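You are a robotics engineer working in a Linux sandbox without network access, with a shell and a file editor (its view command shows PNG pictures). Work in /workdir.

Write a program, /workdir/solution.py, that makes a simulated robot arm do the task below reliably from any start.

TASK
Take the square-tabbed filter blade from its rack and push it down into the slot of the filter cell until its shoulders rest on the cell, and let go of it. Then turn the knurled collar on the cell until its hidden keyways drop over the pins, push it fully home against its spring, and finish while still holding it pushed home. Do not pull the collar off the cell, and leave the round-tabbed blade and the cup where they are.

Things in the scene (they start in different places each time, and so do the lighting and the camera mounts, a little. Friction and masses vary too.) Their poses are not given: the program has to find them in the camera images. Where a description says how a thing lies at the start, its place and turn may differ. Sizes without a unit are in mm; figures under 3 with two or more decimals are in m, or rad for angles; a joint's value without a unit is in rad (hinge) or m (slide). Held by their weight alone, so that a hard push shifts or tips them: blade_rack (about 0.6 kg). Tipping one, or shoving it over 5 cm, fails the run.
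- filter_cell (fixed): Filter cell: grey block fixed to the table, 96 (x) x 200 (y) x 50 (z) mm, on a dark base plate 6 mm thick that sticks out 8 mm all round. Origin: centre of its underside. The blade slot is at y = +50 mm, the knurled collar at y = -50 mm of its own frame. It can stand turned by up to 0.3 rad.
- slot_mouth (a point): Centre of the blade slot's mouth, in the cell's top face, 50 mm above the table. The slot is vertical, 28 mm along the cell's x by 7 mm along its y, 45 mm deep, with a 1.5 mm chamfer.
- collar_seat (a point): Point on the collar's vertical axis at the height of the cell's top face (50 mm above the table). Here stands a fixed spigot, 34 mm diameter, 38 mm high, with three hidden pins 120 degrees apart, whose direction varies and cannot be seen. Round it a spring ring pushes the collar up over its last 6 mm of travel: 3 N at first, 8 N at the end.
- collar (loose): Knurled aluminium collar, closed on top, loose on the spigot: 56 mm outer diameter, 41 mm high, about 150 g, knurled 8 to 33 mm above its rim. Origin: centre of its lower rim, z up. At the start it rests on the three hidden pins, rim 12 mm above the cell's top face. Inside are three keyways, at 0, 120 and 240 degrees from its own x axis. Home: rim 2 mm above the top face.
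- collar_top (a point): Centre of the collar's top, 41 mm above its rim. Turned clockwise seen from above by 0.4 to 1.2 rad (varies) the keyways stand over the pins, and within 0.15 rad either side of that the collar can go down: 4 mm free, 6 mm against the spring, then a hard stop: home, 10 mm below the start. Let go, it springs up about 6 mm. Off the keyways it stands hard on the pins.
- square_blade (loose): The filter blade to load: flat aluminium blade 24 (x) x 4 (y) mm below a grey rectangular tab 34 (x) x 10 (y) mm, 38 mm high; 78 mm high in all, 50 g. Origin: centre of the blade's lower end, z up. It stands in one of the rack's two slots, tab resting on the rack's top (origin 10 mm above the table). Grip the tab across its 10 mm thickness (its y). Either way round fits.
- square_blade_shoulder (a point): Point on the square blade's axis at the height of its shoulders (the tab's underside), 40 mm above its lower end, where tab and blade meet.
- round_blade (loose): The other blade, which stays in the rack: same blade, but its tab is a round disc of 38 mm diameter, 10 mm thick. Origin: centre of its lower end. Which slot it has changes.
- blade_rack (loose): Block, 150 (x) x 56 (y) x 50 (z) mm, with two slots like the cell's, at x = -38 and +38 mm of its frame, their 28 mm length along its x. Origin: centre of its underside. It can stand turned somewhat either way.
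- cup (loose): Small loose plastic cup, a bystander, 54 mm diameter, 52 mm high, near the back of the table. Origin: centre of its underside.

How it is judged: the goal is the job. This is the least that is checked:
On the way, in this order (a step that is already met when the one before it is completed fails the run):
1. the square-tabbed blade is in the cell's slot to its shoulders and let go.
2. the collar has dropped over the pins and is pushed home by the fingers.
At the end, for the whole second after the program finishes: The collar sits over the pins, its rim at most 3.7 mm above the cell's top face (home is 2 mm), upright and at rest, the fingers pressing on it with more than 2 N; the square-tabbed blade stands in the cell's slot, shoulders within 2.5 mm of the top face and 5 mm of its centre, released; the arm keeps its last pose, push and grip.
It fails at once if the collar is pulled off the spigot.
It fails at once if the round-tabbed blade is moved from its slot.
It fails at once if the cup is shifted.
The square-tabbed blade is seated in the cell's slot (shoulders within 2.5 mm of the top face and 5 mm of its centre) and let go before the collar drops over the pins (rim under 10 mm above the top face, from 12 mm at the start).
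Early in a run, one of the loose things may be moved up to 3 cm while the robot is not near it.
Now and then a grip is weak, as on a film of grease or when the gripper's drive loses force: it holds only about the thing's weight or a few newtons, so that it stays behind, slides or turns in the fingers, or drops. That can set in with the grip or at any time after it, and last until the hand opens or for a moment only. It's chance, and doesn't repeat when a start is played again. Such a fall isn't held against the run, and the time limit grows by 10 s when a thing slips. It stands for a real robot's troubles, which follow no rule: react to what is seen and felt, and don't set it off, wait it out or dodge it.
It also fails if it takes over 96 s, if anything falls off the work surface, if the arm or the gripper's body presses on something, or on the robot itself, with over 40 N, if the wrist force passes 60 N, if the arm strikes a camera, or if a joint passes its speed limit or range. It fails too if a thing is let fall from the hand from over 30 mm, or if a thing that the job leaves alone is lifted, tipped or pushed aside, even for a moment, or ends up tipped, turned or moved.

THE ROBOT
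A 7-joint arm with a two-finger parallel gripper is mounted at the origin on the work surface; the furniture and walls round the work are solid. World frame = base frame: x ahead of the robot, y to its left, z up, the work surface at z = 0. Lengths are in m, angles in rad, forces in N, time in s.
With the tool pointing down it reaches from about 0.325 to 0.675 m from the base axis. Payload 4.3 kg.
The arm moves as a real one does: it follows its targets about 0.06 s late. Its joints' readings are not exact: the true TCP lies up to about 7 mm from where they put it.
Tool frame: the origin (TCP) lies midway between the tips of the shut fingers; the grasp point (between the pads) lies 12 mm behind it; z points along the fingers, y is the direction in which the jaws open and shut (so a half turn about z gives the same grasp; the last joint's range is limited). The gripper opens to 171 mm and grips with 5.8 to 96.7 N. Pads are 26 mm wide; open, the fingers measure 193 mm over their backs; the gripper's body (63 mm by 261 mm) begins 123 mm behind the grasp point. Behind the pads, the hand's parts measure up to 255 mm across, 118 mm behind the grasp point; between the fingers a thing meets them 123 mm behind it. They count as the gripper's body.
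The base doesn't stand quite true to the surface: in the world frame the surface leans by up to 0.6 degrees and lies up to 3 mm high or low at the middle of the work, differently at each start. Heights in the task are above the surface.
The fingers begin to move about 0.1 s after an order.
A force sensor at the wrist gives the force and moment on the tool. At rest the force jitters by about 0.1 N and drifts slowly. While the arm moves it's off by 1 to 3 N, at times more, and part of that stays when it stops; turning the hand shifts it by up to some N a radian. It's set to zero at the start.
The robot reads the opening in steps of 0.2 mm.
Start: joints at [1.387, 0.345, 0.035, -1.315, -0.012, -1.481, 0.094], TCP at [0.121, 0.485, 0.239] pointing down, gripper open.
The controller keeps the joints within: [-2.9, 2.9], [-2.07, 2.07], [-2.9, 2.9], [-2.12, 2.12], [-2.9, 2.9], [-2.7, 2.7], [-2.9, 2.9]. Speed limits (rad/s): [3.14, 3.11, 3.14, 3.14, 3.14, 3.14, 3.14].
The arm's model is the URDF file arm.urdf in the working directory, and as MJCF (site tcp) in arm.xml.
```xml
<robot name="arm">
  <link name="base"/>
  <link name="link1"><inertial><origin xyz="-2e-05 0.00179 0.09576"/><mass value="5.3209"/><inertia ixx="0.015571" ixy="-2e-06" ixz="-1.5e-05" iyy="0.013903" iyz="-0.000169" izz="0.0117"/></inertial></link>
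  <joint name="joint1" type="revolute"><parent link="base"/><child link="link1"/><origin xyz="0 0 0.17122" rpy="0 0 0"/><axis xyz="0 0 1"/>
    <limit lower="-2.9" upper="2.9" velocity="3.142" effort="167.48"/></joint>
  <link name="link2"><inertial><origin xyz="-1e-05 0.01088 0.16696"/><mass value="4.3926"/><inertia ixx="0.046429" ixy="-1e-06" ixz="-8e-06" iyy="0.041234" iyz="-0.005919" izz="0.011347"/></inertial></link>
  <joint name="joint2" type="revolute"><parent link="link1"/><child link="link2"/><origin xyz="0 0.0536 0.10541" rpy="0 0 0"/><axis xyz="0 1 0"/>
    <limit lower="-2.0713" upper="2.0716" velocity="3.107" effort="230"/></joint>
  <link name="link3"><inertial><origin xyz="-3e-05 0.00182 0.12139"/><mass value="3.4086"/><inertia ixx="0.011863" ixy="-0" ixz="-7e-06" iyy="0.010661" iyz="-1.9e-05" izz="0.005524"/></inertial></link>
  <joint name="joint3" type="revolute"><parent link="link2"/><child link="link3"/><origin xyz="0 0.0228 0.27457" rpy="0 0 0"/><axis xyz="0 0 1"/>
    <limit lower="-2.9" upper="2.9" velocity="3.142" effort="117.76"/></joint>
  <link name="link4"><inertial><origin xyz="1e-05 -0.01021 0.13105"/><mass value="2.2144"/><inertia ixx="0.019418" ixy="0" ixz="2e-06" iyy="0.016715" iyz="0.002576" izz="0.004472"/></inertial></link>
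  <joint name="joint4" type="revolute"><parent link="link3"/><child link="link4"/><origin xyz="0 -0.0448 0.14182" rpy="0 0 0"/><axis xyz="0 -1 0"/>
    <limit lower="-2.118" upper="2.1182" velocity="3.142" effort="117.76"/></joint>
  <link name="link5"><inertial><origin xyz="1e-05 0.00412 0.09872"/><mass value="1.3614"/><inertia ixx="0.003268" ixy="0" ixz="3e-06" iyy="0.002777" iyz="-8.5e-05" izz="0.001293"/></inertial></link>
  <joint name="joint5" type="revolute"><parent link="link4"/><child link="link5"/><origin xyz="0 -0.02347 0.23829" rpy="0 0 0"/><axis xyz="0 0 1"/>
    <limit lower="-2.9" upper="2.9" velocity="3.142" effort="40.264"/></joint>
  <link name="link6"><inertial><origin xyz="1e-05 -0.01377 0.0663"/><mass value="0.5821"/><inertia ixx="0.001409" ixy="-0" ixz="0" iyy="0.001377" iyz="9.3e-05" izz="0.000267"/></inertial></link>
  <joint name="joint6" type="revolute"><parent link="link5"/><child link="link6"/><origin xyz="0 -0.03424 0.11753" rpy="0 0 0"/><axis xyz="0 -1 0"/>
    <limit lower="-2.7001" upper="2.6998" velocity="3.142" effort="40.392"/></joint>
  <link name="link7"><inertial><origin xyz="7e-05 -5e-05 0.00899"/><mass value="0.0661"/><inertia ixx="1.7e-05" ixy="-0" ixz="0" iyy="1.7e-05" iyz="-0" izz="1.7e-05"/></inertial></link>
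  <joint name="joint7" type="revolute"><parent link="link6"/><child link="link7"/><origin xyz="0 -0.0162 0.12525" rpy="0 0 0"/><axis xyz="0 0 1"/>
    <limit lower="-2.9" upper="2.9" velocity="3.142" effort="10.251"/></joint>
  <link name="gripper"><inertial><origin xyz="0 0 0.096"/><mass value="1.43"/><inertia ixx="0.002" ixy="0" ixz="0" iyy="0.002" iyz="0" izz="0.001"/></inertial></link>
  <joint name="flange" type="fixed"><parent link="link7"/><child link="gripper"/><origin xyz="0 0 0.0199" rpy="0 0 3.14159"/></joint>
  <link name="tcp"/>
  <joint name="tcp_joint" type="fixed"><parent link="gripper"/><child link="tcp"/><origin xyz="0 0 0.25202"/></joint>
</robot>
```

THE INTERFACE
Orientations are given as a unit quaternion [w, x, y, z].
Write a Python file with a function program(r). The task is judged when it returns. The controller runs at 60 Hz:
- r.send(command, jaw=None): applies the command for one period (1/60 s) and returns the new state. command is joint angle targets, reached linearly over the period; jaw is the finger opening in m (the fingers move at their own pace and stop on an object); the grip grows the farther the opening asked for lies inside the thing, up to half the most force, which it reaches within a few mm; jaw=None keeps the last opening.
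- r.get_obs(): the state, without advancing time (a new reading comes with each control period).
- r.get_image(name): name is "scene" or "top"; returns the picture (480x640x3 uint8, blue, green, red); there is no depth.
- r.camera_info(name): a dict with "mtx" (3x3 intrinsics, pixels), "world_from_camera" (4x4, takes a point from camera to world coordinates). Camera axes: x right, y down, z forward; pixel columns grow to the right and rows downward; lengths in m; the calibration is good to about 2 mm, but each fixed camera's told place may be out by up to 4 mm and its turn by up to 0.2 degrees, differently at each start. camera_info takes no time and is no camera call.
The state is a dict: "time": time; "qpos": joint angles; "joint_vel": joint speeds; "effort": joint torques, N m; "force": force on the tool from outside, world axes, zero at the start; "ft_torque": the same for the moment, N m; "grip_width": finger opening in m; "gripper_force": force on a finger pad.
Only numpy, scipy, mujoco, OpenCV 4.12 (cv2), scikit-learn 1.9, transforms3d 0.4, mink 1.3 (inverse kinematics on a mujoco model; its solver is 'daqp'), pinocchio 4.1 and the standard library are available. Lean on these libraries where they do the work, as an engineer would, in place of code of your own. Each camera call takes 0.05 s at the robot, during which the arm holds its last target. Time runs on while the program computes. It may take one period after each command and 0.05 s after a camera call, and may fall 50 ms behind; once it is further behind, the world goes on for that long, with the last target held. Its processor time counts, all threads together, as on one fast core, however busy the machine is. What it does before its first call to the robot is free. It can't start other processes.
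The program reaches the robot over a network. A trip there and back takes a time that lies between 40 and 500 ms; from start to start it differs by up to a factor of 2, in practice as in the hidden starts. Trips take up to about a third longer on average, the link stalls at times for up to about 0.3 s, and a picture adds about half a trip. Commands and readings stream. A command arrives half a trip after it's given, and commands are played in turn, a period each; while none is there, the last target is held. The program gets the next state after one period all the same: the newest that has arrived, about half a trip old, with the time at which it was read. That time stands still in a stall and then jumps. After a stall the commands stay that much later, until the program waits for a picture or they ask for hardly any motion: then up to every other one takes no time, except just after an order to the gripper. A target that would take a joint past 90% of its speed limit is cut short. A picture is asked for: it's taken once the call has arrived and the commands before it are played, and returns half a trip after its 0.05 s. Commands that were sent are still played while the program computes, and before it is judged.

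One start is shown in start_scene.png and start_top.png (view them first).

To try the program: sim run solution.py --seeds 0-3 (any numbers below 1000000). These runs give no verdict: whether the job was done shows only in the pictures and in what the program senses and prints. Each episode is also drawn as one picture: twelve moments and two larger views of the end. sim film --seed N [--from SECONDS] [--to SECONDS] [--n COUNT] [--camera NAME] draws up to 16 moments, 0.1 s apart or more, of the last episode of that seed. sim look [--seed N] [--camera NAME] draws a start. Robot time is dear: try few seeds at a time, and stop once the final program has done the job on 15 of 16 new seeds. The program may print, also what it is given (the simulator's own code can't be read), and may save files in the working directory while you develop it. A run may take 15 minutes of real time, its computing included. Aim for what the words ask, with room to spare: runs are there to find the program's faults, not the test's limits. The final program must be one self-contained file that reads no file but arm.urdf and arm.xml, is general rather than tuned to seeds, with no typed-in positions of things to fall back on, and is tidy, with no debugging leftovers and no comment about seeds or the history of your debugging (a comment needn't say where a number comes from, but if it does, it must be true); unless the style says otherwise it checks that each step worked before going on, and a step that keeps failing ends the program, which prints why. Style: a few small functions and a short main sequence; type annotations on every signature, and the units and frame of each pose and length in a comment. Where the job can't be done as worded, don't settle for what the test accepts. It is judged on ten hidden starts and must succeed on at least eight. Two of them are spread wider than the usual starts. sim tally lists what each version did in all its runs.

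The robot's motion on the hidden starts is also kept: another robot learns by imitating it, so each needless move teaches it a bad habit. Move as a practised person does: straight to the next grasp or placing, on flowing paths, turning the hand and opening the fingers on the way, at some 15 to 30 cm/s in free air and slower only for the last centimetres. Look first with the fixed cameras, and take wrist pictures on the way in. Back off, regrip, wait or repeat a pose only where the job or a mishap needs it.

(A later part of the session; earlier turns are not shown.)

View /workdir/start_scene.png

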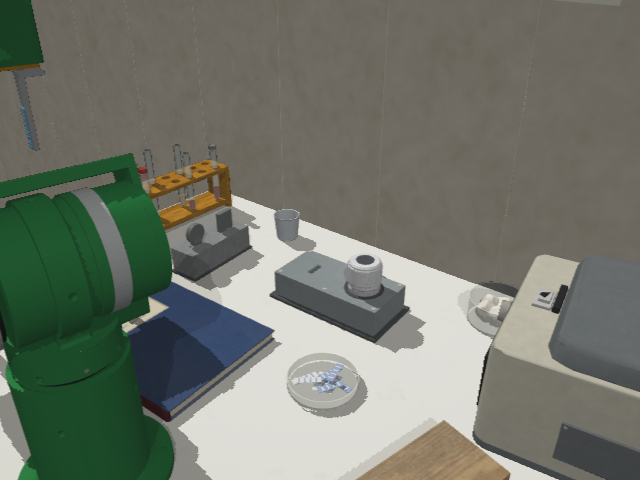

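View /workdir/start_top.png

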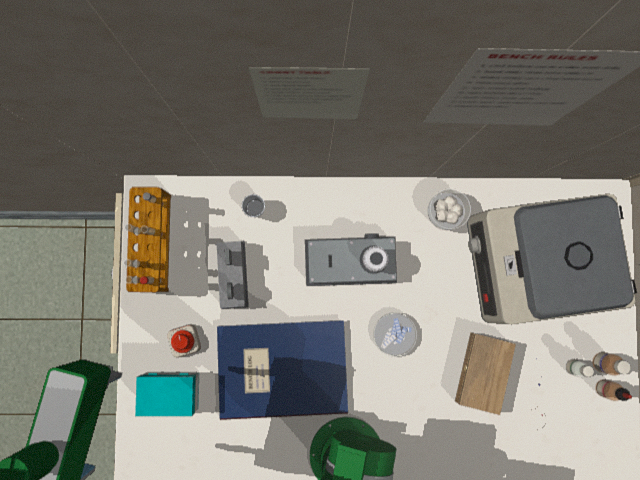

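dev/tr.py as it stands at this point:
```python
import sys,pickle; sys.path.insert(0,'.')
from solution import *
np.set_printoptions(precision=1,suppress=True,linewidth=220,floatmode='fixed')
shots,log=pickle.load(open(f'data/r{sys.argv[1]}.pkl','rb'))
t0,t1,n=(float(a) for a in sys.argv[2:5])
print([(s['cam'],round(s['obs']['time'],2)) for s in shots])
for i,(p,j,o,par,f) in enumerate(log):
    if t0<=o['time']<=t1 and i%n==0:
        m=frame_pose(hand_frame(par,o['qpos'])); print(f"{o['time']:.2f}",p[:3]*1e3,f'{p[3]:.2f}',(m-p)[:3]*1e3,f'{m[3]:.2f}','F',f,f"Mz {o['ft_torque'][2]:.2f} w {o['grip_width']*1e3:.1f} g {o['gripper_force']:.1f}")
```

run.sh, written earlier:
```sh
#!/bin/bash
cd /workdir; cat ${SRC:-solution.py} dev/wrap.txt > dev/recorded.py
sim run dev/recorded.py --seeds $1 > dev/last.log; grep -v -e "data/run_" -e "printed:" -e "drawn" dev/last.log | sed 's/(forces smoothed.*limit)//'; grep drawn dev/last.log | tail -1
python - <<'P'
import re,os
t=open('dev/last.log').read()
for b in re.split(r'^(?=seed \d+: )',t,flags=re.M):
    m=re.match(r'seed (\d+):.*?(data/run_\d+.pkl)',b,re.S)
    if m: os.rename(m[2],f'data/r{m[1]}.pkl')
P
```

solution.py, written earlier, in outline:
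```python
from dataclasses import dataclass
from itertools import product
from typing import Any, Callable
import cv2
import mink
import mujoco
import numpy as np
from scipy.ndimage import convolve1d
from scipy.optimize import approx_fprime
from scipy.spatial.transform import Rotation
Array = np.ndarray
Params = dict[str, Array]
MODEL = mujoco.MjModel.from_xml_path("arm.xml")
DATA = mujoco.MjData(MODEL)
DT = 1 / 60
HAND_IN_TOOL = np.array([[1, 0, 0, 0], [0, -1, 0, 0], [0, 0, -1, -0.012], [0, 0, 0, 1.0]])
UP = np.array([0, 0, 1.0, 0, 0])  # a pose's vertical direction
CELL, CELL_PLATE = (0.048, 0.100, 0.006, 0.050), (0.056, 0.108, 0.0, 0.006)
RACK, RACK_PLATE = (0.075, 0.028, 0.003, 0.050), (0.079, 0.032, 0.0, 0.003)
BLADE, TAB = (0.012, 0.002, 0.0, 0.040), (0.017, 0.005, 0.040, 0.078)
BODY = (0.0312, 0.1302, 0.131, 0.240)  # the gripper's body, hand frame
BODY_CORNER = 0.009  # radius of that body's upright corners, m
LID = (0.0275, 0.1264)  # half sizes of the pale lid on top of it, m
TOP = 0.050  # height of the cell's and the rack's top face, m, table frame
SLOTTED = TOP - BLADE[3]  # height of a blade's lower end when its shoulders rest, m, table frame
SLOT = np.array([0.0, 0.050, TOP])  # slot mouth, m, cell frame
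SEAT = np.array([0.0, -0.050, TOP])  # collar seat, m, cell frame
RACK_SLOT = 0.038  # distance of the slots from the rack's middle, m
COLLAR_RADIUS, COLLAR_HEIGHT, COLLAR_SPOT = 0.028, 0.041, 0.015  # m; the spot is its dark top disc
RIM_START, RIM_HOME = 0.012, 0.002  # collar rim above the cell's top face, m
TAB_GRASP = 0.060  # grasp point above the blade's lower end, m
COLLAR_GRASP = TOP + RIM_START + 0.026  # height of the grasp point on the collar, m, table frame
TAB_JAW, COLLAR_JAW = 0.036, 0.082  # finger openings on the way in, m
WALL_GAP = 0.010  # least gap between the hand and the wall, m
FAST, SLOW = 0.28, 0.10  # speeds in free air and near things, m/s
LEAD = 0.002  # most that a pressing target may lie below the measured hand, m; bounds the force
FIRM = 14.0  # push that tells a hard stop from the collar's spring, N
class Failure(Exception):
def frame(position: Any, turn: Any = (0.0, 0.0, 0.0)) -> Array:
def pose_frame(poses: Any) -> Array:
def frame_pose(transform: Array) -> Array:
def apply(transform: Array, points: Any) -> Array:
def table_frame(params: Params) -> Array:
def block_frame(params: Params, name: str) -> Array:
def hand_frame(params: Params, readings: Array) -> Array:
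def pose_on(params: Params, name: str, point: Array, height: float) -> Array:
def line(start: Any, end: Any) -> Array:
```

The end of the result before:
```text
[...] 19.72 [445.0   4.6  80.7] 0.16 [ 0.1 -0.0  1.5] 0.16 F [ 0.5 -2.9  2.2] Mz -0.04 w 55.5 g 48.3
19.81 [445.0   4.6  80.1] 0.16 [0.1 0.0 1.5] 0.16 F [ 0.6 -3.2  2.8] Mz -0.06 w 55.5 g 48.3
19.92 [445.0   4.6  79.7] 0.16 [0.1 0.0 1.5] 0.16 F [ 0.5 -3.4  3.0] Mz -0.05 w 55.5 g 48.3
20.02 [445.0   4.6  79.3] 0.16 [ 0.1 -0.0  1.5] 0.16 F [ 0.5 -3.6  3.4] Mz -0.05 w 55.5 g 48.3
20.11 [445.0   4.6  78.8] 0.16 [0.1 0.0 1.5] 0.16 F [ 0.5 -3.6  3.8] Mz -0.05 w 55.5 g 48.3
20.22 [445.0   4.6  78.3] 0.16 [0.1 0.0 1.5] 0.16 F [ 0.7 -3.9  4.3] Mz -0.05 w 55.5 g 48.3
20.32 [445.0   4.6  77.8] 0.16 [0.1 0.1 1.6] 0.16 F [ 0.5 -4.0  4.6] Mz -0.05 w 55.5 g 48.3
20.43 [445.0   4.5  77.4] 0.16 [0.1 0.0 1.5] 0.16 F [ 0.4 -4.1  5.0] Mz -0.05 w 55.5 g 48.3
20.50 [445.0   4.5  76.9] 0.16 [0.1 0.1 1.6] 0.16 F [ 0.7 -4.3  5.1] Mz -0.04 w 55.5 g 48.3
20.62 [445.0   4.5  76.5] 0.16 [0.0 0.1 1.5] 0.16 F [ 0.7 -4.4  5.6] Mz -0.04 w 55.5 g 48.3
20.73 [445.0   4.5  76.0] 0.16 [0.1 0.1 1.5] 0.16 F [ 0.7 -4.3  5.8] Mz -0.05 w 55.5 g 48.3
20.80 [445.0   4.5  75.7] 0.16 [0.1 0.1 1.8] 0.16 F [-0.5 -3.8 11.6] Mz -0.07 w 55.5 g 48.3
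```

```bash
cd /workdir; cat > dev/v1.py <<'E'
import sys,pickle; sys.path.insert(0,'.')
from solution import *
class R:
    def __init__(s,d): s.d=d
    def get_image(s,n): return s.d['im']
    def camera_info(s,n): return s.d['info']
    def get_obs(s): return s.d['obs']
def crop(sh,par,T,shapes,f=6,h=50):
    p=Picture(R(sh),sh['cam']); c=(p.project(par,T,np.array([[0,0,.03]]))[0]-h).astype(int)
    im=cv2.resize(sh['im'][c[1]:c[1]+2*h,c[0]:c[0]+2*h],None,fx=f,fy=f,interpolation=cv2.INTER_NEAREST)
    for T2,s in shapes:
        for u in p.trace(par,T2[None],s)[1][0]: cv2.circle(im,tuple(((u-c+.5)*f).astype(int)),1,(0,0,255),-1)
    return im
if __name__=='__main__':
  rows=[]
  for s in sys.argv[1:]:
    shots,log=pickle.load(open(f'data/r{s}.pkl','rb')); par=log[-1][3]
    B=hand_frame(par,shots[5]['obs']['qpos'])@frame([0,0,-.0593]); C=block_frame(par,'cell')
    R_=[block_frame(par,'rack now')@frame([x,0,.01]) for x in(-.038,.038)]
    rows.append(np.hstack([crop(shots[3],par,block_frame(par,'rack now')@frame([0,0,.04]),[(R_[0],round_tab_outline),(R_[1],square_tab_outline)],5),crop(shots[5],par,B,[(B,blade_outline)],5),crop(shots[6],par,C@frame([0,0,.05]),[(C@frame([0,.05,.01]),square_tab_outline),(C@frame([0,-.05,.062]),spot_outline)],5),crop(shots[7],par,C@frame([0,0,.05]),[(C@frame([0,-.05,.052]),spot_outline)],5)]))
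  cv2.imwrite('dev/z.png',np.vstack(rows))
E
python dev/v1.py 0 1 2
```

View /workdir/dev/z.png

View /workdir/pics/film_19_2.png

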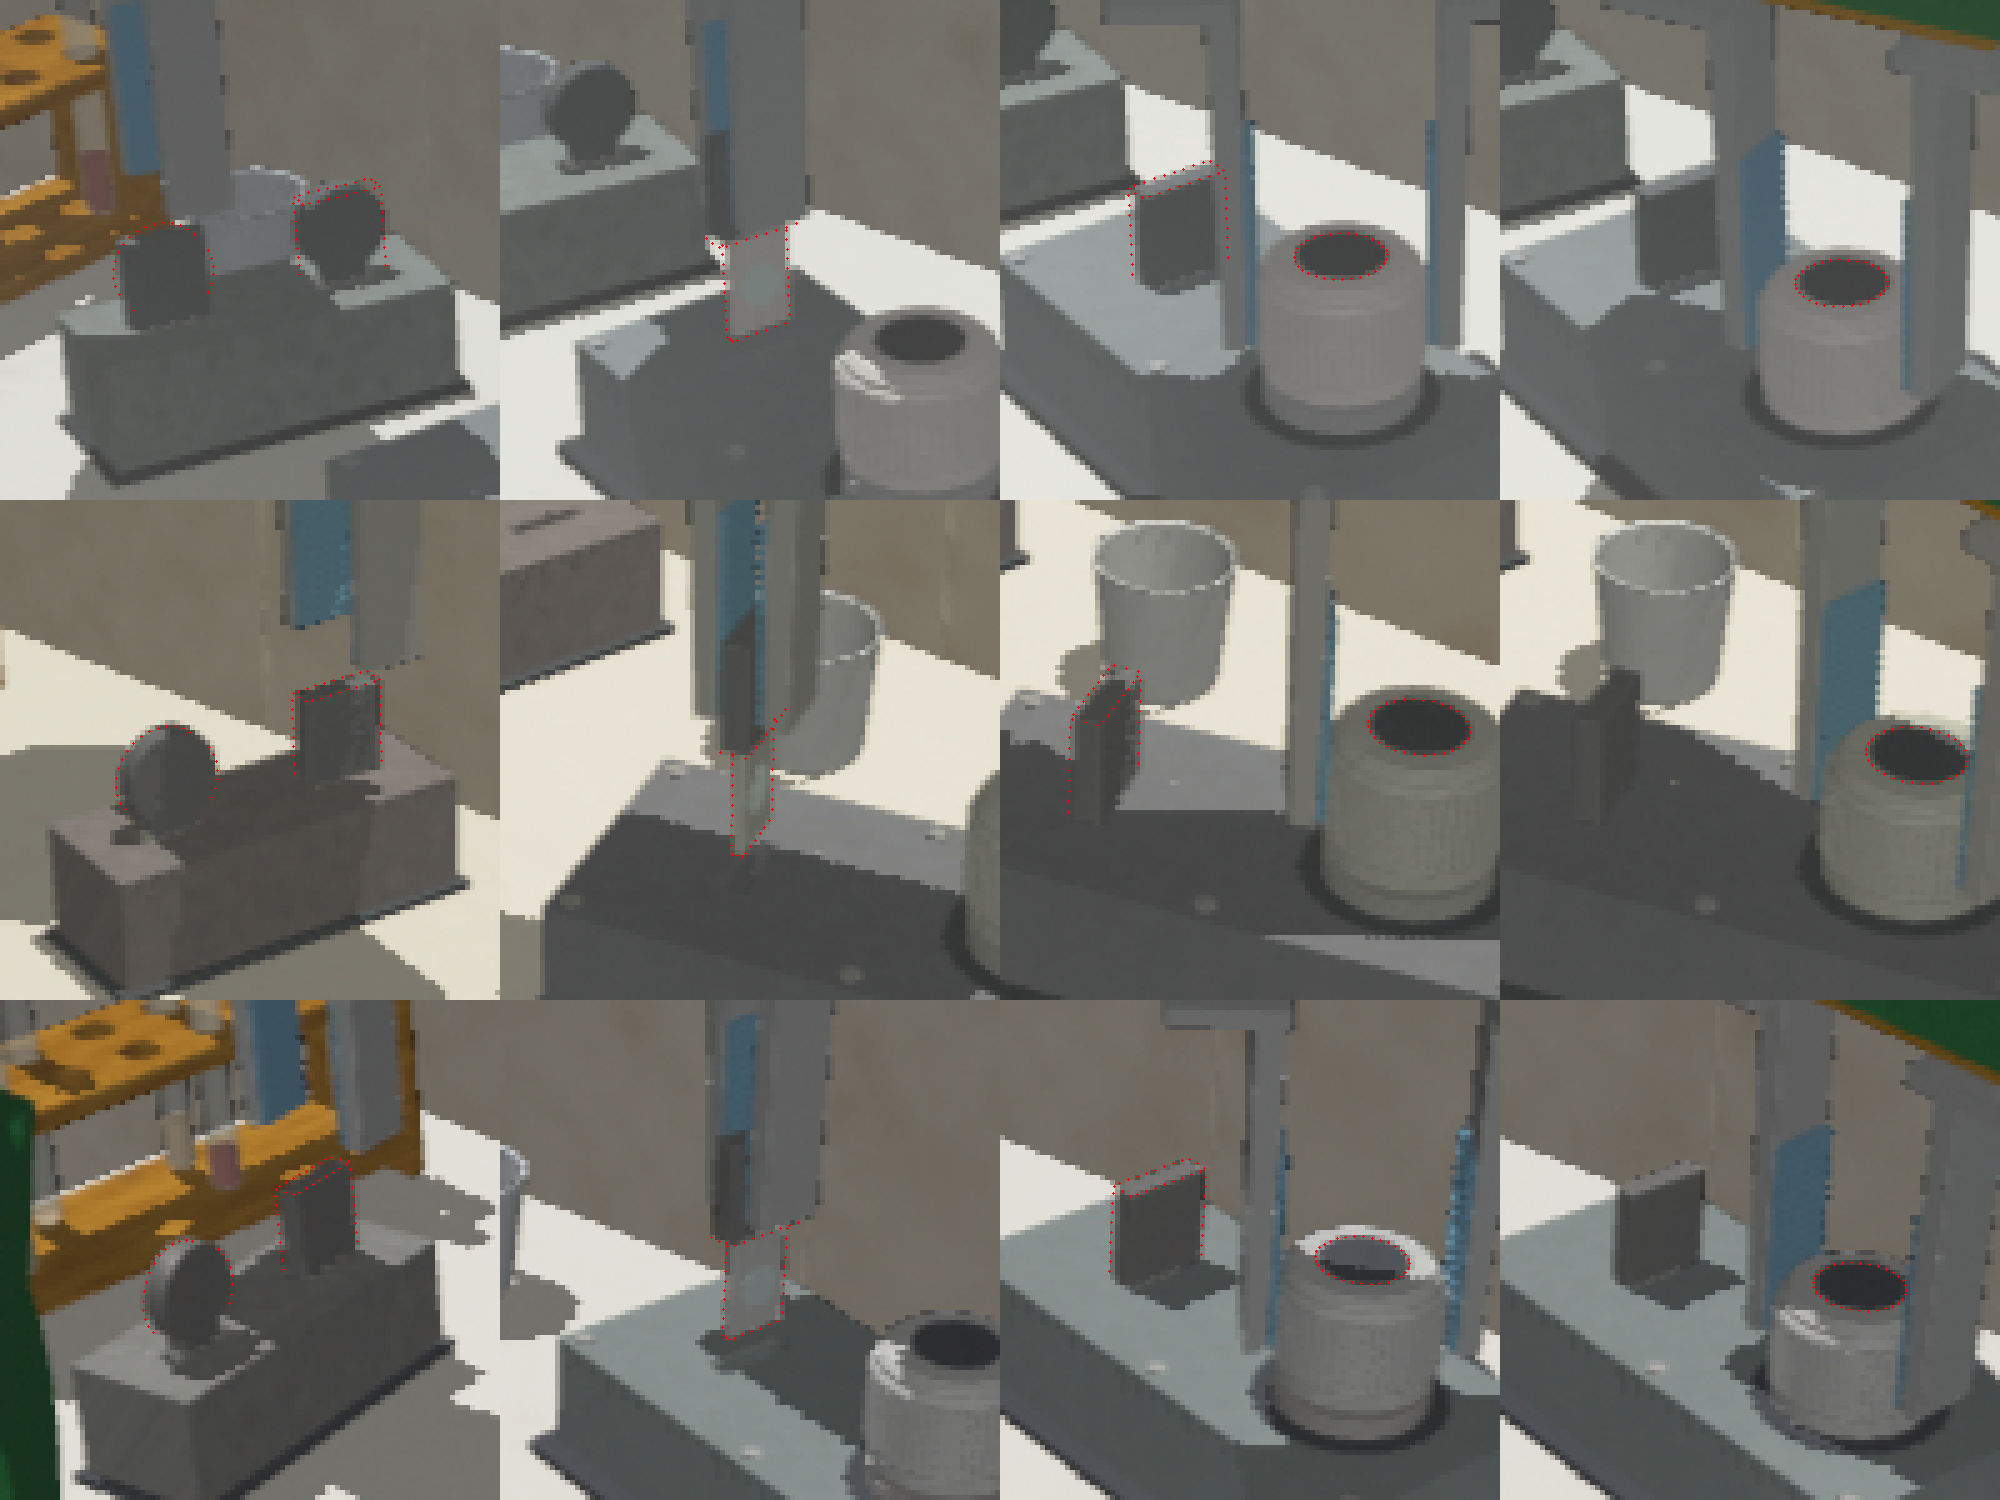

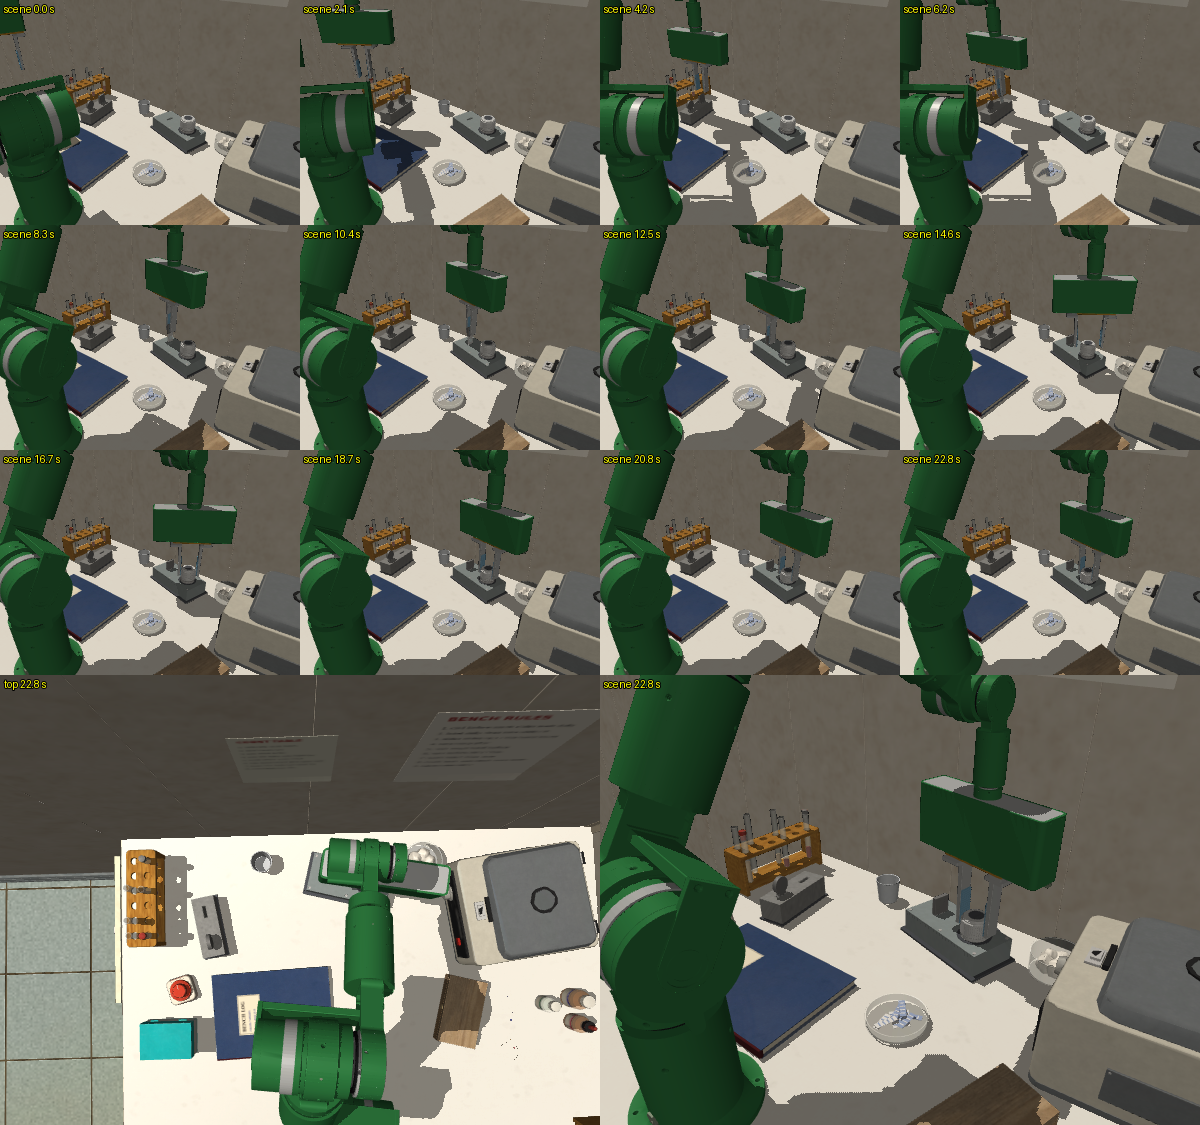

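```bash
cd /workdir; dev/run.sh 3-14; cat > dev/sum.py <<'E'
import sys,pickle; sys.path.insert(0,'.')
from solution import *
np.set_printoptions(precision=1,suppress=True,linewidth=220,floatmode='fixed')
for s in sys.argv[1:]:
    shots,log=pickle.load(open(f'data/r{s}.pkl','rb')); par=log[-1][3]
    g=np.array([o['gripper_force'] for _,_,o,_,_ in log]); w=np.array([o['grip_width'] for _,_,o,_,_ in log]); F=np.array([o['force'] for _,_,o,_,_ in log])
    i=np.argmax((w<.0125)); 
    print(s,'rack moved',(par['rack now']-par['rack'])*1e3,'dF at grip',np.abs(F[i-4:i+12]-F[i-12]).max(0),'grip',np.percentile(g[g>.3],[5,50]) if (g>.3).any() else None,'cell',par['cell']*1e3,'rack',par['rack']*1e3)
E
python dev/sum.py $(seq 0 14)
```

```text
seed 3: ran (25.33 s, 0.32 s of it while the program computed)
  peaks : {'wrist_N': 32.77, 'joint_speed': 0.5}
    seat [ 0.36  0.02 -0.66 -0.03  0.83]
    press True -0.0006043532520734612
    turn True 0.9524410748093166
    press True -0.010475621410354616
seed 4: ran (22.27 s, 0.34 s of it while the program computed)
  peaks : {'wrist_N': 26.41, 'joint_speed': 0.57}
    seat [ 1.04 -0.16 -0.74  0.32  2.39]
    press True -0.00065061409264007
    turn True 0.9211679336344586
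    press True -0.010500000982756982
seed 5: ran (20.57 s, 0.47 s of it while the program computed)
  peaks : {'wrist_N': 36.91, 'joint_speed': 0.55}
    seat [-0.04 -0.5   3.1  -1.14 -0.81]
    press True -0.0006329646351772578
    turn True 0.8806121949346188
    press True -0.010456972357695812
seed 6: ran (22.95 s, 0.33 s of it while the program computed)
  peaks : {'wrist_N': 23.45, 'joint_speed': 0.54}
    seat [ 0.33  0.18 -0.83 -0.03  1.06]
    press True -0.0005950109731440861
    turn True 1.0191384215914236
    press True -0.010463340609823402
seed 7: ran (22.37 s, 0.31 s of it while the program computed)
  peaks : {'wrist_N': 23.14, 'joint_speed': 0.55}
    seat [ 0.21 -0.32 -0.96 -0.76  0.41]
    press True -0.0006675818003604866
    turn True 0.5675552541321054
    press True -0.010585278276354623
seed 8: ran (22.8 s, 0.31 s of it while the program computed)
  peaks : {'wrist_N': 24.56, 'joint_speed': 0.41}
    seat [ 0.22 -0.15 -0.8  -0.27  0.58]
    press True -0.000706558086189274
    turn True 0.7691234673905682
    press True -0.010571606670232339
seed 9: ran (14.87 s, 0.3 s of it while the program computed)
  peaks : {'wrist_N': 6.97, 'joint_speed': 0.41}
    Stopped: the shoulders did not meet the cell
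seed 10: ran (21.77 s, 0.38 s of it while the program computed)
  peaks : {'wrist_N': 25.51, 'joint_speed': 0.56}
    seat [ 0.34 -0.7  -0.63 -1.48  1.19]
    press True -0.0006592448165102516
    turn True 0.5615206440948077
    press True -0.010556470996477843
seed 11: ran (22.8 s, 0.28 s of it while the program computed)
  peaks : {'wrist_N': 25.98, 'joint_speed': 0.55}
    seat [ 0.35 -0.22 -0.58 -0.02  1.02]
    press True -0.0006741514325189629
    turn True 0.9534763455551771
    press True -0.010560394961675837
seed 12: ran (24.49 s, 0.27 s of it while the program computed)
  peaks : {'wrist_N': 23.4, 'joint_speed': 0.53}
    seat [ 0.21 -0.13 -0.61 -0.35  0.69]
    press True -0.0005511571440653257
    turn True 0.9712249842243418
    press True -0.010414089399644555
seed 13: ran (25.95 s, 0.36 s of it while the program computed)
  peaks : {'wrist_N': 22.01, 'joint_speed': 0.54}
    seat [ 0.51 -0.31 -1.06 -0.45  1.4 ]
    press True -0.0006467013952526496
    turn True 1.1081542669946398
    press True -0.01052643962739512
seed 14: ran (24.58 s, 0.37 s of it while the program computed)
  peaks : {'wrist_N': 24.09, 'joint_speed': 0.38}
    seat [ 0.2  -0.2  -1.02 -0.34  0.52]
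    press True -0.0006536373111478144
    turn True 0.5269742145057498
    press True -0.01058067072234617
12 run
seed 14 drawn, picture: /workdir/pics/film_31_14.png
0 rack moved [ 0.4  0.9 -6.3] dF at grip [0.3 0.4 1.0] grip [48.3 48.3] cell [ 459.4   52.5 -290.8] rack [ 521.6  277.1 -385.0]
1 rack moved [-0.1  0.3 -0.4] dF at grip [0.4 0.4 0.6] grip [48.3 48.3] cell [444.8 -68.2 271.2] rack [ 531.0  197.2 -267.6]
2 rack moved [0.1 0.2 2.5] dF at grip [0.3 0.5 0.4] grip [48.3 48.3] cell [ 525.9  -51.0 -245.3] rack [417.6 305.2 186.3]
3 rack moved [ 0.1  0.3 -2.6] dF at grip [0.3 0.2 0.5] grip [48.3 48.3] cell [462.3   0.0  51.4] rack [469.4 248.0 361.7]
4 rack moved [ 0.0  0.4 -1.9] dF at grip [0.5 0.7 0.6] grip [48.3 48.3] cell [ 478.8  -81.0 -250.1] rack [ 543.4  325.8 -334.3]
5 rack moved [-0.1  0.3  0.9] dF at grip [0.7 0.7 1.1] grip [48.3 48.3] cell [ 433.2   92.6 -128.0] rack [439.8 299.0 -56.6]
6 rack moved [ 0.2  0.2 -0.1] dF at grip [0.7 0.3 0.4] grip [48.3 48.3] cell [542.1   7.3 -73.4] rack [518.5 279.4 -83.3]
7 rack moved [ 0.1  0.4 -4.2] dF at grip [0.7 0.8 0.8] grip [48.3 48.3] cell [ 473.3   31.5 -163.6] rack [ 506.3  208.2 -361.1]
8 rack moved [0.3 0.5 2.0] dF at grip [0.4 0.6 0.7] grip [48.3 48.3] cell [490.8 -23.5 173.5] rack [509.6 171.1  60.1]
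9 rack moved [ 0.1  0.7 -1.7] dF at grip [0.3 0.5 0.4] grip [9.6 9.6] cell [502.8 -15.6 166.3] rack [ 479.1  234.1 -367.5]
10 rack moved [-0.0  0.3 -6.2] dF at grip [0.9 0.4 0.7] grip [48.3 48.3] cell [ 402.3 -133.8 -209.9] rack [538.5 328.2  18.1]
11 rack moved [ 0.1  0.1 -6.2] dF at grip [0.4 0.5 0.4] grip [48.3 48.3] cell [ 419.8 -103.3 -279.9] rack [551.9 331.0  28.7]
12 rack moved [-0.0  0.2  1.1] dF at grip [0.6 0.2 0.3] grip [48.3 48.3] cell [ 492.3   58.1 -193.8] rack [ 440.9  262.1 -227.4]
13 rack moved [ 0.2  0.5 -4.8] dF at grip [0.5 0.8 0.5] grip [48.3 48.3] cell [ 538.2  -19.2 -142.9] rack [ 428.4  301.1 -411.0]
14 rack moved [ 0.1  0.1 -0.4] dF at grip [0.3 0.7 0.8] grip [48.3 48.3] cell [521.3  16.6 219.6] rack [492.4 251.9  13.3]
```

```bash
cd /workdir; python dev/tr.py 9 5 14 9; python dev/tr.py 5 5 13.5 9; python dev/v1.py 5; sim film --seed 9 --from 5.5 --to 14 --n 12
```

View /workdir/dev/z.png

```text
[('top', 0.28), ('scene', 0.68), ('top', 4.05), ('scene', 4.44), ('top', 8.87), ('scene', 9.26)]
5.06 [514.1 222.5  94.0] -0.37 [ 4.2 -0.9 24.2] -0.37 F [-3.5 -1.8  0.2] Mz 0.06 w 36.0 g 0.0
5.21 [514.1 222.5  79.9] -0.37 [ 1.5 -0.9 29.0] -0.37 F [-3.9 -1.8  0.5] Mz 0.08 w 36.0 g 0.0
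5.37 [514.1 222.5  71.2] -0.37 [-0.1 -0.4 22.3] -0.37 F [-3.5 -1.8 -0.2] Mz 0.06 w 36.0 g 0.0
5.52 [514.1 222.5  70.0] -0.37 [-0.2 -0.1  9.1] -0.37 F [-3.7 -1.8 -0.4] Mz 0.10 w 36.0 g 0.0
5.65 [514.1 222.5  70.0] -0.37 [-0.5 -0.2  0.6] -0.37 F [-3.6 -1.8 -0.7] Mz 0.07 w 36.0 g 0.0
5.82 [514.1 222.5  70.0] -0.37 [-0.3 -0.0 -0.7] -0.37 F [-3.3 -1.8 -0.1] Mz 0.07 w 36.0 g 0.0
5.96 [514.1 222.5  70.0] -0.37 [-0.3 -0.0 -0.7] -0.37 F [-3.5 -2.0 -0.1] Mz 0.08 w 26.4 g 0.0
6.10 [514.1 222.5  70.0] -0.37 [-0.3 -0.1 -0.7] -0.37 F [-3.4 -1.8 -0.2] Mz 0.07 w 9.7 g 48.3
6.27 [514.1 222.5  71.4] -0.37 [-0.3 -0.0 -2.1] -0.37 F [-3.5 -1.8 -0.7] Mz 0.07 w 9.7 g 48.3
6.40 [514.1 222.5  84.0] -0.37 [ -0.3  -0.0 -14.7] -0.37 F [-3.5 -1.8 -0.7] Mz 0.07 w 9.7 g 48.3
6.57 [514.1 222.5 106.8] -0.37 [ -0.3  -0.0 -37.5] -0.37 F [-3.5 -1.8 -0.3] Mz 0.08 w 9.9 g 11.5
6.70 [514.1 222.5 130.5] -0.37 [ -2.1  -0.9 -54.0] -0.37 F [-3.8 -0.9 -2.8] Mz 0.07 w 9.9 g 9.6
6.87 [513.7 219.0 152.0] -0.36 [ -0.2   2.8 -48.5] -0.37 F [-3.5 -1.7 -0.9] Mz 0.08 w 9.9 g 9.6
7.00 [511.1 194.2 160.9] -0.29 [  3.0  27.4 -35.7] -0.37 F [-3.7 -1.7 -0.4] Mz 0.09 w 9.9 g 9.6
7.16 [506.8 153.9 160.5] -0.17 [  6.9  66.8 -11.9] -0.36 F [-3.2 -1.6 -0.7] Mz 0.08 w 9.9 g 9.6
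7.30 [502.4 112.7 159.7] -0.06 [11.0 91.4  1.6] -0.29 F [-2.4  0.3  0.4] Mz 0.07 w 9.9 g 9.6
7.46 [498.0  71.8 158.7] 0.06 [ 8.9 88.6  3.0] -0.17 F [-3.4 -2.0 -0.1] Mz 0.08 w 9.9 g 9.6
7.61 [494.8  41.6 154.1] 0.15 [ 8.0 77.0  6.9] -0.06 F [-3.6 -1.9 -0.9] Mz 0.08 w 9.9 g 9.6
7.77 [494.0  35.0 141.6] 0.17 [ 4.3 40.2 18.6] 0.06 F [-2.9 -2.0 -0.5] Mz 0.06 w 9.9 g 9.6
7.92 [494.0  34.9 128.2] 0.17 [ 1.4  8.0 28.4] 0.15 F [-2.4 -3.3 -0.7] Mz 0.06 w 9.9 g 9.6
8.07 [494.0  34.9 122.3] 0.17 [ 1.6  0.5 24.5] 0.17 F [-2.0 -3.2 -0.1] Mz 0.06 w 9.9 g 9.6
8.22 [494.0  34.9 122.0] 0.17 [0.8 1.4 9.2] 0.17 F [-2.1 -2.1 -1.0] Mz 0.05 w 9.9 g 9.6
8.36 [494.0  34.9 122.0] 0.17 [-0.2  1.5  0.8] 0.17 F [-2.3 -2.0 -1.3] Mz 0.06 w 9.9 g 9.6
9.28 [494.0  34.9 122.0] 0.17 [-0.3 -1.7 -0.7] 0.17 F [0.0 0.0 0.0] Mz 0.05 w 9.9 g 9.6
9.41 [494.1  34.8 121.3] 0.17 [-0.4 -1.6 -0.1] 0.17 F [0.1 0.2 0.0] Mz 0.05 w 9.9 g 9.6
9.57 [494.3  34.2 115.9] 0.17 [-0.6 -0.9  5.3] 0.17 F [0.1 0.2 0.3] Mz 0.05 w 9.9 g 9.6
9.73 [494.5  33.7 112.2] 0.17 [-0.7  0.0  8.9] 0.17 F [-0.3  0.2  0.4] Mz 0.05 w 9.9 g 9.6
9.87 [494.5  33.7 111.2] 0.17 [0.2 0.3 5.6] 0.17 F [ 0.3 -0.3  0.8] Mz 0.04 w 9.9 g 9.6
10.00 [494.5  33.7 110.2] 0.17 [-0.4  0.3  1.7] 0.17 F [ 0.0  0.3 -0.4] Mz 0.06 w 9.9 g 9.6
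10.18 [494.5  33.7 109.6] 0.17 [0.1 0.4 1.6] 0.17 F [0.0 0.1 0.3] Mz 0.04 w 9.9 g 9.6
10.32 [494.5  33.7 108.8] 0.17 [-0.1  0.0  1.5] 0.17 F [-0.0 -0.0  0.2] Mz 0.05 w 9.9 g 9.6
10.47 [494.5  33.7 108.0] 0.17 [-0.0 -0.1  1.6] 0.17 F [0.2 0.1 0.2] Mz 0.06 w 9.9 g 9.6
10.62 [494.5  33.7 107.3] 0.17 [-0.0 -0.1  1.4] 0.17 F [-0.0  0.2  0.3] Mz 0.05 w 9.9 g 9.6
10.77 [494.5  33.7 106.5] 0.17 [-0.1 -0.1  1.5] 0.17 F [0.0 0.1 0.3] Mz 0.06 w 9.9 g 9.6
10.93 [494.5  33.7 105.8] 0.17 [-0.1 -0.1  1.5] 0.17 F [-0.0  0.1  0.4] Mz 0.03 w 9.9 g 9.6
11.08 [494.5  33.7 103.2] 0.17 [-0.1 -0.1  3.2] 0.17 F [0.0 0.2 0.1] Mz 0.04 w 9.9 g 9.6
11.22 [494.5  33.7  94.5] 0.17 [-0.1 -0.0 11.3] 0.17 F [ 0.1 -0.1  0.3] Mz 0.05 w 9.9 g 9.6
11.36 [494.5  33.7  85.5] 0.17 [ 0.1  0.0 19.0] 0.17 F [-0.0  0.0  0.7] Mz 0.06 w 9.9 g 9.6
11.53 [494.5  33.7  76.5] 0.17 [-0.1  0.2 18.9] 0.17 F [ 0.1 -0.3  0.7] Mz 0.06 w 9.9 g 9.6
11.68 [494.5  33.7  72.1] 0.17 [-0.3 -0.1 13.4] 0.17 F [-0.5 -0.2 -0.1] Mz 0.05 w 9.9 g 9.6
11.82 [494.5  33.7  71.2] 0.17 [-0.1 -0.2  6.3] 0.17 F [-0.1  0.3  0.1] Mz 0.05 w 9.9 g 9.6
11.98 [494.5  33.7  70.6] 0.17 [-0.4 -0.3  0.9] 0.17 F [ 0.1 -0.2 -0.2] Mz 0.06 w 9.9 g 9.6
12.10 [494.5  33.7  69.5] 0.17 [-0.0 -0.3  1.7] 0.17 F [ 0.1 -0.1  0.3] Mz 0.08 w 9.9 g 9.6
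12.27 [494.5  33.7  69.2] 0.17 [ 0.2 -0.3  1.8] 0.17 F [0.1 0.1 0.1] Mz 0.06 w 9.9 g 9.6
12.43 [494.5  33.7  68.6] 0.17 [ 0.1 -0.3  1.5] 0.17 F [0.1 0.0 0.5] Mz 0.06 w 9.9 g 9.6
12.58 [494.5  33.7  67.8] 0.17 [ 0.1 -0.2  1.6] 0.17 F [-0.0 -0.1  1.3] Mz 0.05 w 9.9 g 9.6
12.73 [494.5  33.7  67.2] 0.17 [ 0.1 -0.2  1.6] 0.17 F [ 0.2 -0.4  1.7] Mz 0.04 w 9.9 g 9.6
12.88 [494.5  33.7  66.5] 0.17 [ 0.1 -0.3  1.4] 0.17 F [-0.0  0.1  1.6] Mz 0.05 w 9.9 g 9.6
13.03 [494.5  33.7  65.8] 0.17 [ 0.0 -0.3  1.6] 0.17 F [ 0.0 -0.3  1.7] Mz 0.07 w 9.9 g 9.6
13.18 [494.5  33.7  65.1] 0.17 [ 0.0 -0.3  1.5] 0.17 F [ 0.0 -0.5  1.7] Mz 0.05 w 9.9 g 9.6
[('top', 0.23), ('scene', 0.59), ('top', 3.42), ('scene', 3.68), ('top', 7.96), ('scene', 8.29), ('scene', 14.15), ('scene', 19.07)]
5.06 [400.9 301.3  70.0] -0.06 [-0.4 -0.1 -0.7] -0.06 F [ 3.2 -1.1 -0.3] Mz -0.08 w 36.0 g 0.0
5.20 [400.9 301.3  70.0] -0.06 [-0.4  0.0 -0.7] -0.06 F [ 3.0 -1.1  0.3] Mz -0.08 w 33.1 g 0.0
5.36 [400.9 301.3  70.0] -0.06 [-0.4  0.0 -0.7] -0.06 F [ 3.1 -1.3  0.2] Mz -0.08 w 13.2 g 0.0
5.50 [400.9 301.3  70.3] -0.06 [-0.4  0.0 -1.0] -0.06 F [ 3.2 -1.3 -0.3] Mz -0.08 w 9.7 g 48.3
5.65 [400.9 301.3  78.1] -0.06 [-0.2 -0.2 -8.7] -0.06 F [ 3.2 -1.3 -0.4] Mz -0.08 w 9.7 g 48.3
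5.78 [400.9 301.3  98.9] -0.06 [ -0.2  -0.2 -29.5] -0.06 F [ 3.2 -1.4 -0.4] Mz -0.09 w 9.7 g 48.3
5.94 [400.9 301.3 122.6] -0.06 [ -2.1  -2.1 -44.8] -0.06 F [ 2.4 -1.3 -2.1] Mz -0.09 w 9.7 g 48.3
6.11 [401.1 300.4 145.7] -0.06 [ -0.7  -0.3 -40.9] -0.06 F [ 3.3 -1.4 -0.5] Mz -0.07 w 9.7 g 48.3
6.25 [404.9 284.6 159.6] -0.06 [ -3.9  15.6 -32.3] -0.06 F [ 2.9 -1.4 -0.1] Mz -0.09 w 9.7 g 48.3
6.40 [413.5 248.2 160.7] -0.08 [-12.7  51.1 -12.3] -0.05 F [ 3.0 -0.6 -0.4] Mz -0.08 w 9.7 g 48.3
6.56 [422.9 208.4 159.7] -0.10 [-15.1  71.8   2.2] -0.06 F [3.2 0.8 0.3] Mz -0.08 w 9.7 g 48.3
6.70 [432.2 169.4 158.4] -0.12 [-17.2  71.3   3.5] -0.08 F [ 3.2 -1.0 -0.2] Mz -0.09 w 9.7 g 48.3
6.86 [437.9 145.4 151.9] -0.13 [-12.5  52.7   8.9] -0.10 F [ 3.0 -1.6 -0.8] Mz -0.09 w 9.7 g 48.3
7.01 [438.7 142.0 138.4] -0.13 [-4.1 18.8 20.7] -0.11 F [ 3.6 -1.8 -0.6] Mz -0.08 w 9.7 g 48.3
7.15 [438.7 142.0 126.0] -0.13 [ 0.9  1.5 26.7] -0.12 F [ 3.3 -3.4  0.1] Mz -0.08 w 9.7 g 48.3
7.31 [438.7 142.0 122.1] -0.13 [ 0.7  1.1 15.1] -0.13 F [ 3.2 -1.8  0.1] Mz -0.08 w 9.7 g 48.4
7.42 [438.7 142.0 122.0] -0.13 [-0.1  0.9  4.8] -0.13 F [ 3.1 -1.8 -0.7] Mz -0.08 w 9.7 g 48.3
7.60 [438.7 142.0 122.0] -0.13 [-0.3  0.9 -0.1] -0.13 F [ 3.1 -1.5 -0.7] Mz -0.10 w 9.7 g 48.3
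8.47 [438.7 142.0 121.5] -0.13 [ 0.6 -0.2  0.3] -0.13 F [0.0 0.2 0.1] Mz -0.09 w 9.7 g 48.3
8.64 [439.1 142.1 116.6] -0.13 [ 0.0 -0.5  5.0] -0.13 F [0.3 0.1 0.5] Mz -0.08 w 9.7 g 48.3
8.78 [439.5 142.2 112.3] -0.13 [-0.5 -0.4  8.4] -0.13 F [0.2 0.1 0.5] Mz -0.08 w 9.7 g 48.3
8.94 [439.5 142.2 111.4] -0.13 [ 0.2 -0.0  4.0] -0.13 F [ 0.0 -0.0  0.7] Mz -0.10 w 9.7 g 48.3
9.09 [439.5 142.2 110.3] -0.13 [-0.2 -0.2  1.6] -0.13 F [-0.1  0.0  0.1] Mz -0.08 w 9.7 g 48.3
9.22 [439.5 142.2 109.8] -0.13 [0.2 0.0 1.4] -0.13 F [-0.0  0.2  0.7] Mz -0.09 w 9.7 g 48.3
9.38 [439.5 142.2 108.7] -0.13 [-0.0 -0.1  1.4] -0.13 F [0.1 0.1 0.8] Mz -0.06 w 9.7 g 48.3
9.53 [439.5 142.2 108.0] -0.13 [ 0.1 -0.1  1.6] -0.13 F [-0.1 -0.1  0.7] Mz -0.07 w 9.7 g 48.3
9.68 [439.5 142.2 107.1] -0.13 [-0.1 -0.1  1.4] -0.13 F [ 0.1 -0.1  0.8] Mz -0.11 w 9.7 g 48.3
9.84 [439.5 142.2 106.3] -0.13 [-0.0 -0.1  1.5] -0.13 F [-0.1  0.2  0.7] Mz -0.10 w 9.7 g 48.3
9.98 [439.5 142.2 105.6] -0.13 [-0.0 -0.0  1.4] -0.13 F [0.0 0.1 0.5] Mz -0.09 w 9.7 g 48.3
10.14 [439.5 142.2 100.6] -0.13 [-0.1 -0.0  5.5] -0.13 F [0.1 0.1 0.5] Mz -0.09 w 9.7 g 48.3
10.28 [439.5 142.2  91.6] -0.13 [-0.0 -0.0 13.8] -0.13 F [-0.0 -0.0  0.3] Mz -0.10 w 9.7 g 48.3
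10.44 [439.5 142.2  82.6] -0.13 [ 0.1  0.1 16.2] -0.13 F [-0.4  0.2  0.9] Mz -0.10 w 9.7 g 48.3
10.58 [439.5 142.2  74.2] -0.13 [-0.3  0.1 15.3] -0.13 F [-0.2  0.0  0.5] Mz -0.09 w 9.7 g 48.3
10.72 [439.5 142.2  71.6] -0.13 [-0.1 -0.3  9.4] -0.13 F [-0.2  0.1  0.5] Mz -0.10 w 9.7 g 48.3
10.89 [439.5 142.2  71.1] -0.13 [-0.0 -0.5  2.0] -0.13 F [-0.7  0.2  8.8] Mz -0.08 w 9.7 g 48.3
11.03 [439.5 142.2  71.1] -0.13 [-0.0 -0.5  1.9] -0.13 F [-7.3  0.8 35.7] Mz -0.07 w 9.7 g 48.3
11.19 [439.5 142.2  72.0] -0.13 [-0.0 -0.5  1.0] -0.13 F [-8.6  0.4 36.9] Mz -0.08 w 9.7 g 48.3
11.34 [439.5 142.2  82.8] -0.13 [  0.3  -0.4 -11.8] -0.13 F [-0.1  0.1  1.3] Mz -0.08 w 24.7 g 0.0
11.48 [439.5 142.2 104.8] -0.13 [  0.1  -0.5 -33.9] -0.13 F [0.1 0.3 0.9] Mz -0.09 w 44.0 g 0.0
11.64 [439.4 141.2 127.3] -0.12 [ -3.0  -1.1 -44.1] -0.13 F [-0.0  0.1 -0.4] Mz -0.08 w 65.9 g 0.0
11.79 [437.8 129.0 139.6] -0.02 [  0.1  11.5 -32.1] -0.13 F [-0.2 -0.2  0.6] Mz -0.08 w 80.7 g 0.0
11.94 [434.7 104.3 140.7] 0.17 [  3.3  35.2 -11.8] -0.10 F [0.2 0.1 1.7] Mz -0.10 w 82.0 g 0.0
12.07 [431.3  78.0 140.4] 0.38 [ 7.6 49.4 -1.6] 0.02 F [0.2 2.2 1.5] Mz -0.09 w 82.0 g 0.0
12.23 [428.2  54.0 138.9] 0.56 [ 5.4 44.9  0.7] 0.23 F [0.1 0.8 1.7] Mz -0.06 w 82.0 g 0.0
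12.39 [426.9  43.6 129.9] 0.65 [ 2.9 27.0  9.3] 0.44 F [-0.7  1.3  1.2] Mz -0.01 w 82.0 g 0.0
12.53 [426.8  43.0 115.6] 0.65 [ 0.7  6.6 21.4] 0.60 F [-1.3  0.5  1.4] Mz 0.00 w 82.0 g 0.0
12.68 [426.8  43.0 101.1] 0.65 [ 0.9 -0.4 28.5] 0.65 F [-1.5  0.4  1.5] Mz 0.00 w 82.0 g 0.0
12.84 [426.8  43.0  90.4] 0.65 [ 0.7  0.6 23.3] 0.65 F [-1.3  1.4  1.1] Mz -0.01 w 82.0 g 0.0
12.98 [426.8  43.0  88.0] 0.65 [ 0.0  0.5 10.8] 0.65 F [-1.6  1.1  0.4] Mz -0.00 w 82.0 g 0.0
13.13 [426.8  43.0  88.0] 0.65 [-0.5 -0.0  0.8] 0.65 F [-1.5  1.5  0.0] Mz -0.01 w 82.0 g 0.0
13.28 [426.8  43.0  88.0] 0.65 [-0.2 -0.1 -0.4] 0.65 F [-0.0 -0.1  0.1] Mz 0.00 w 82.0 g 0.0
13.44 [426.8  43.0  88.0] 0.65 [-0.2 -0.1 -0.4] 0.65 F [ 0.1 -0.1  0.1] Mz 0.01 w 82.0 g 0.0
picture: /workdir/pics/part_0_9.png
```

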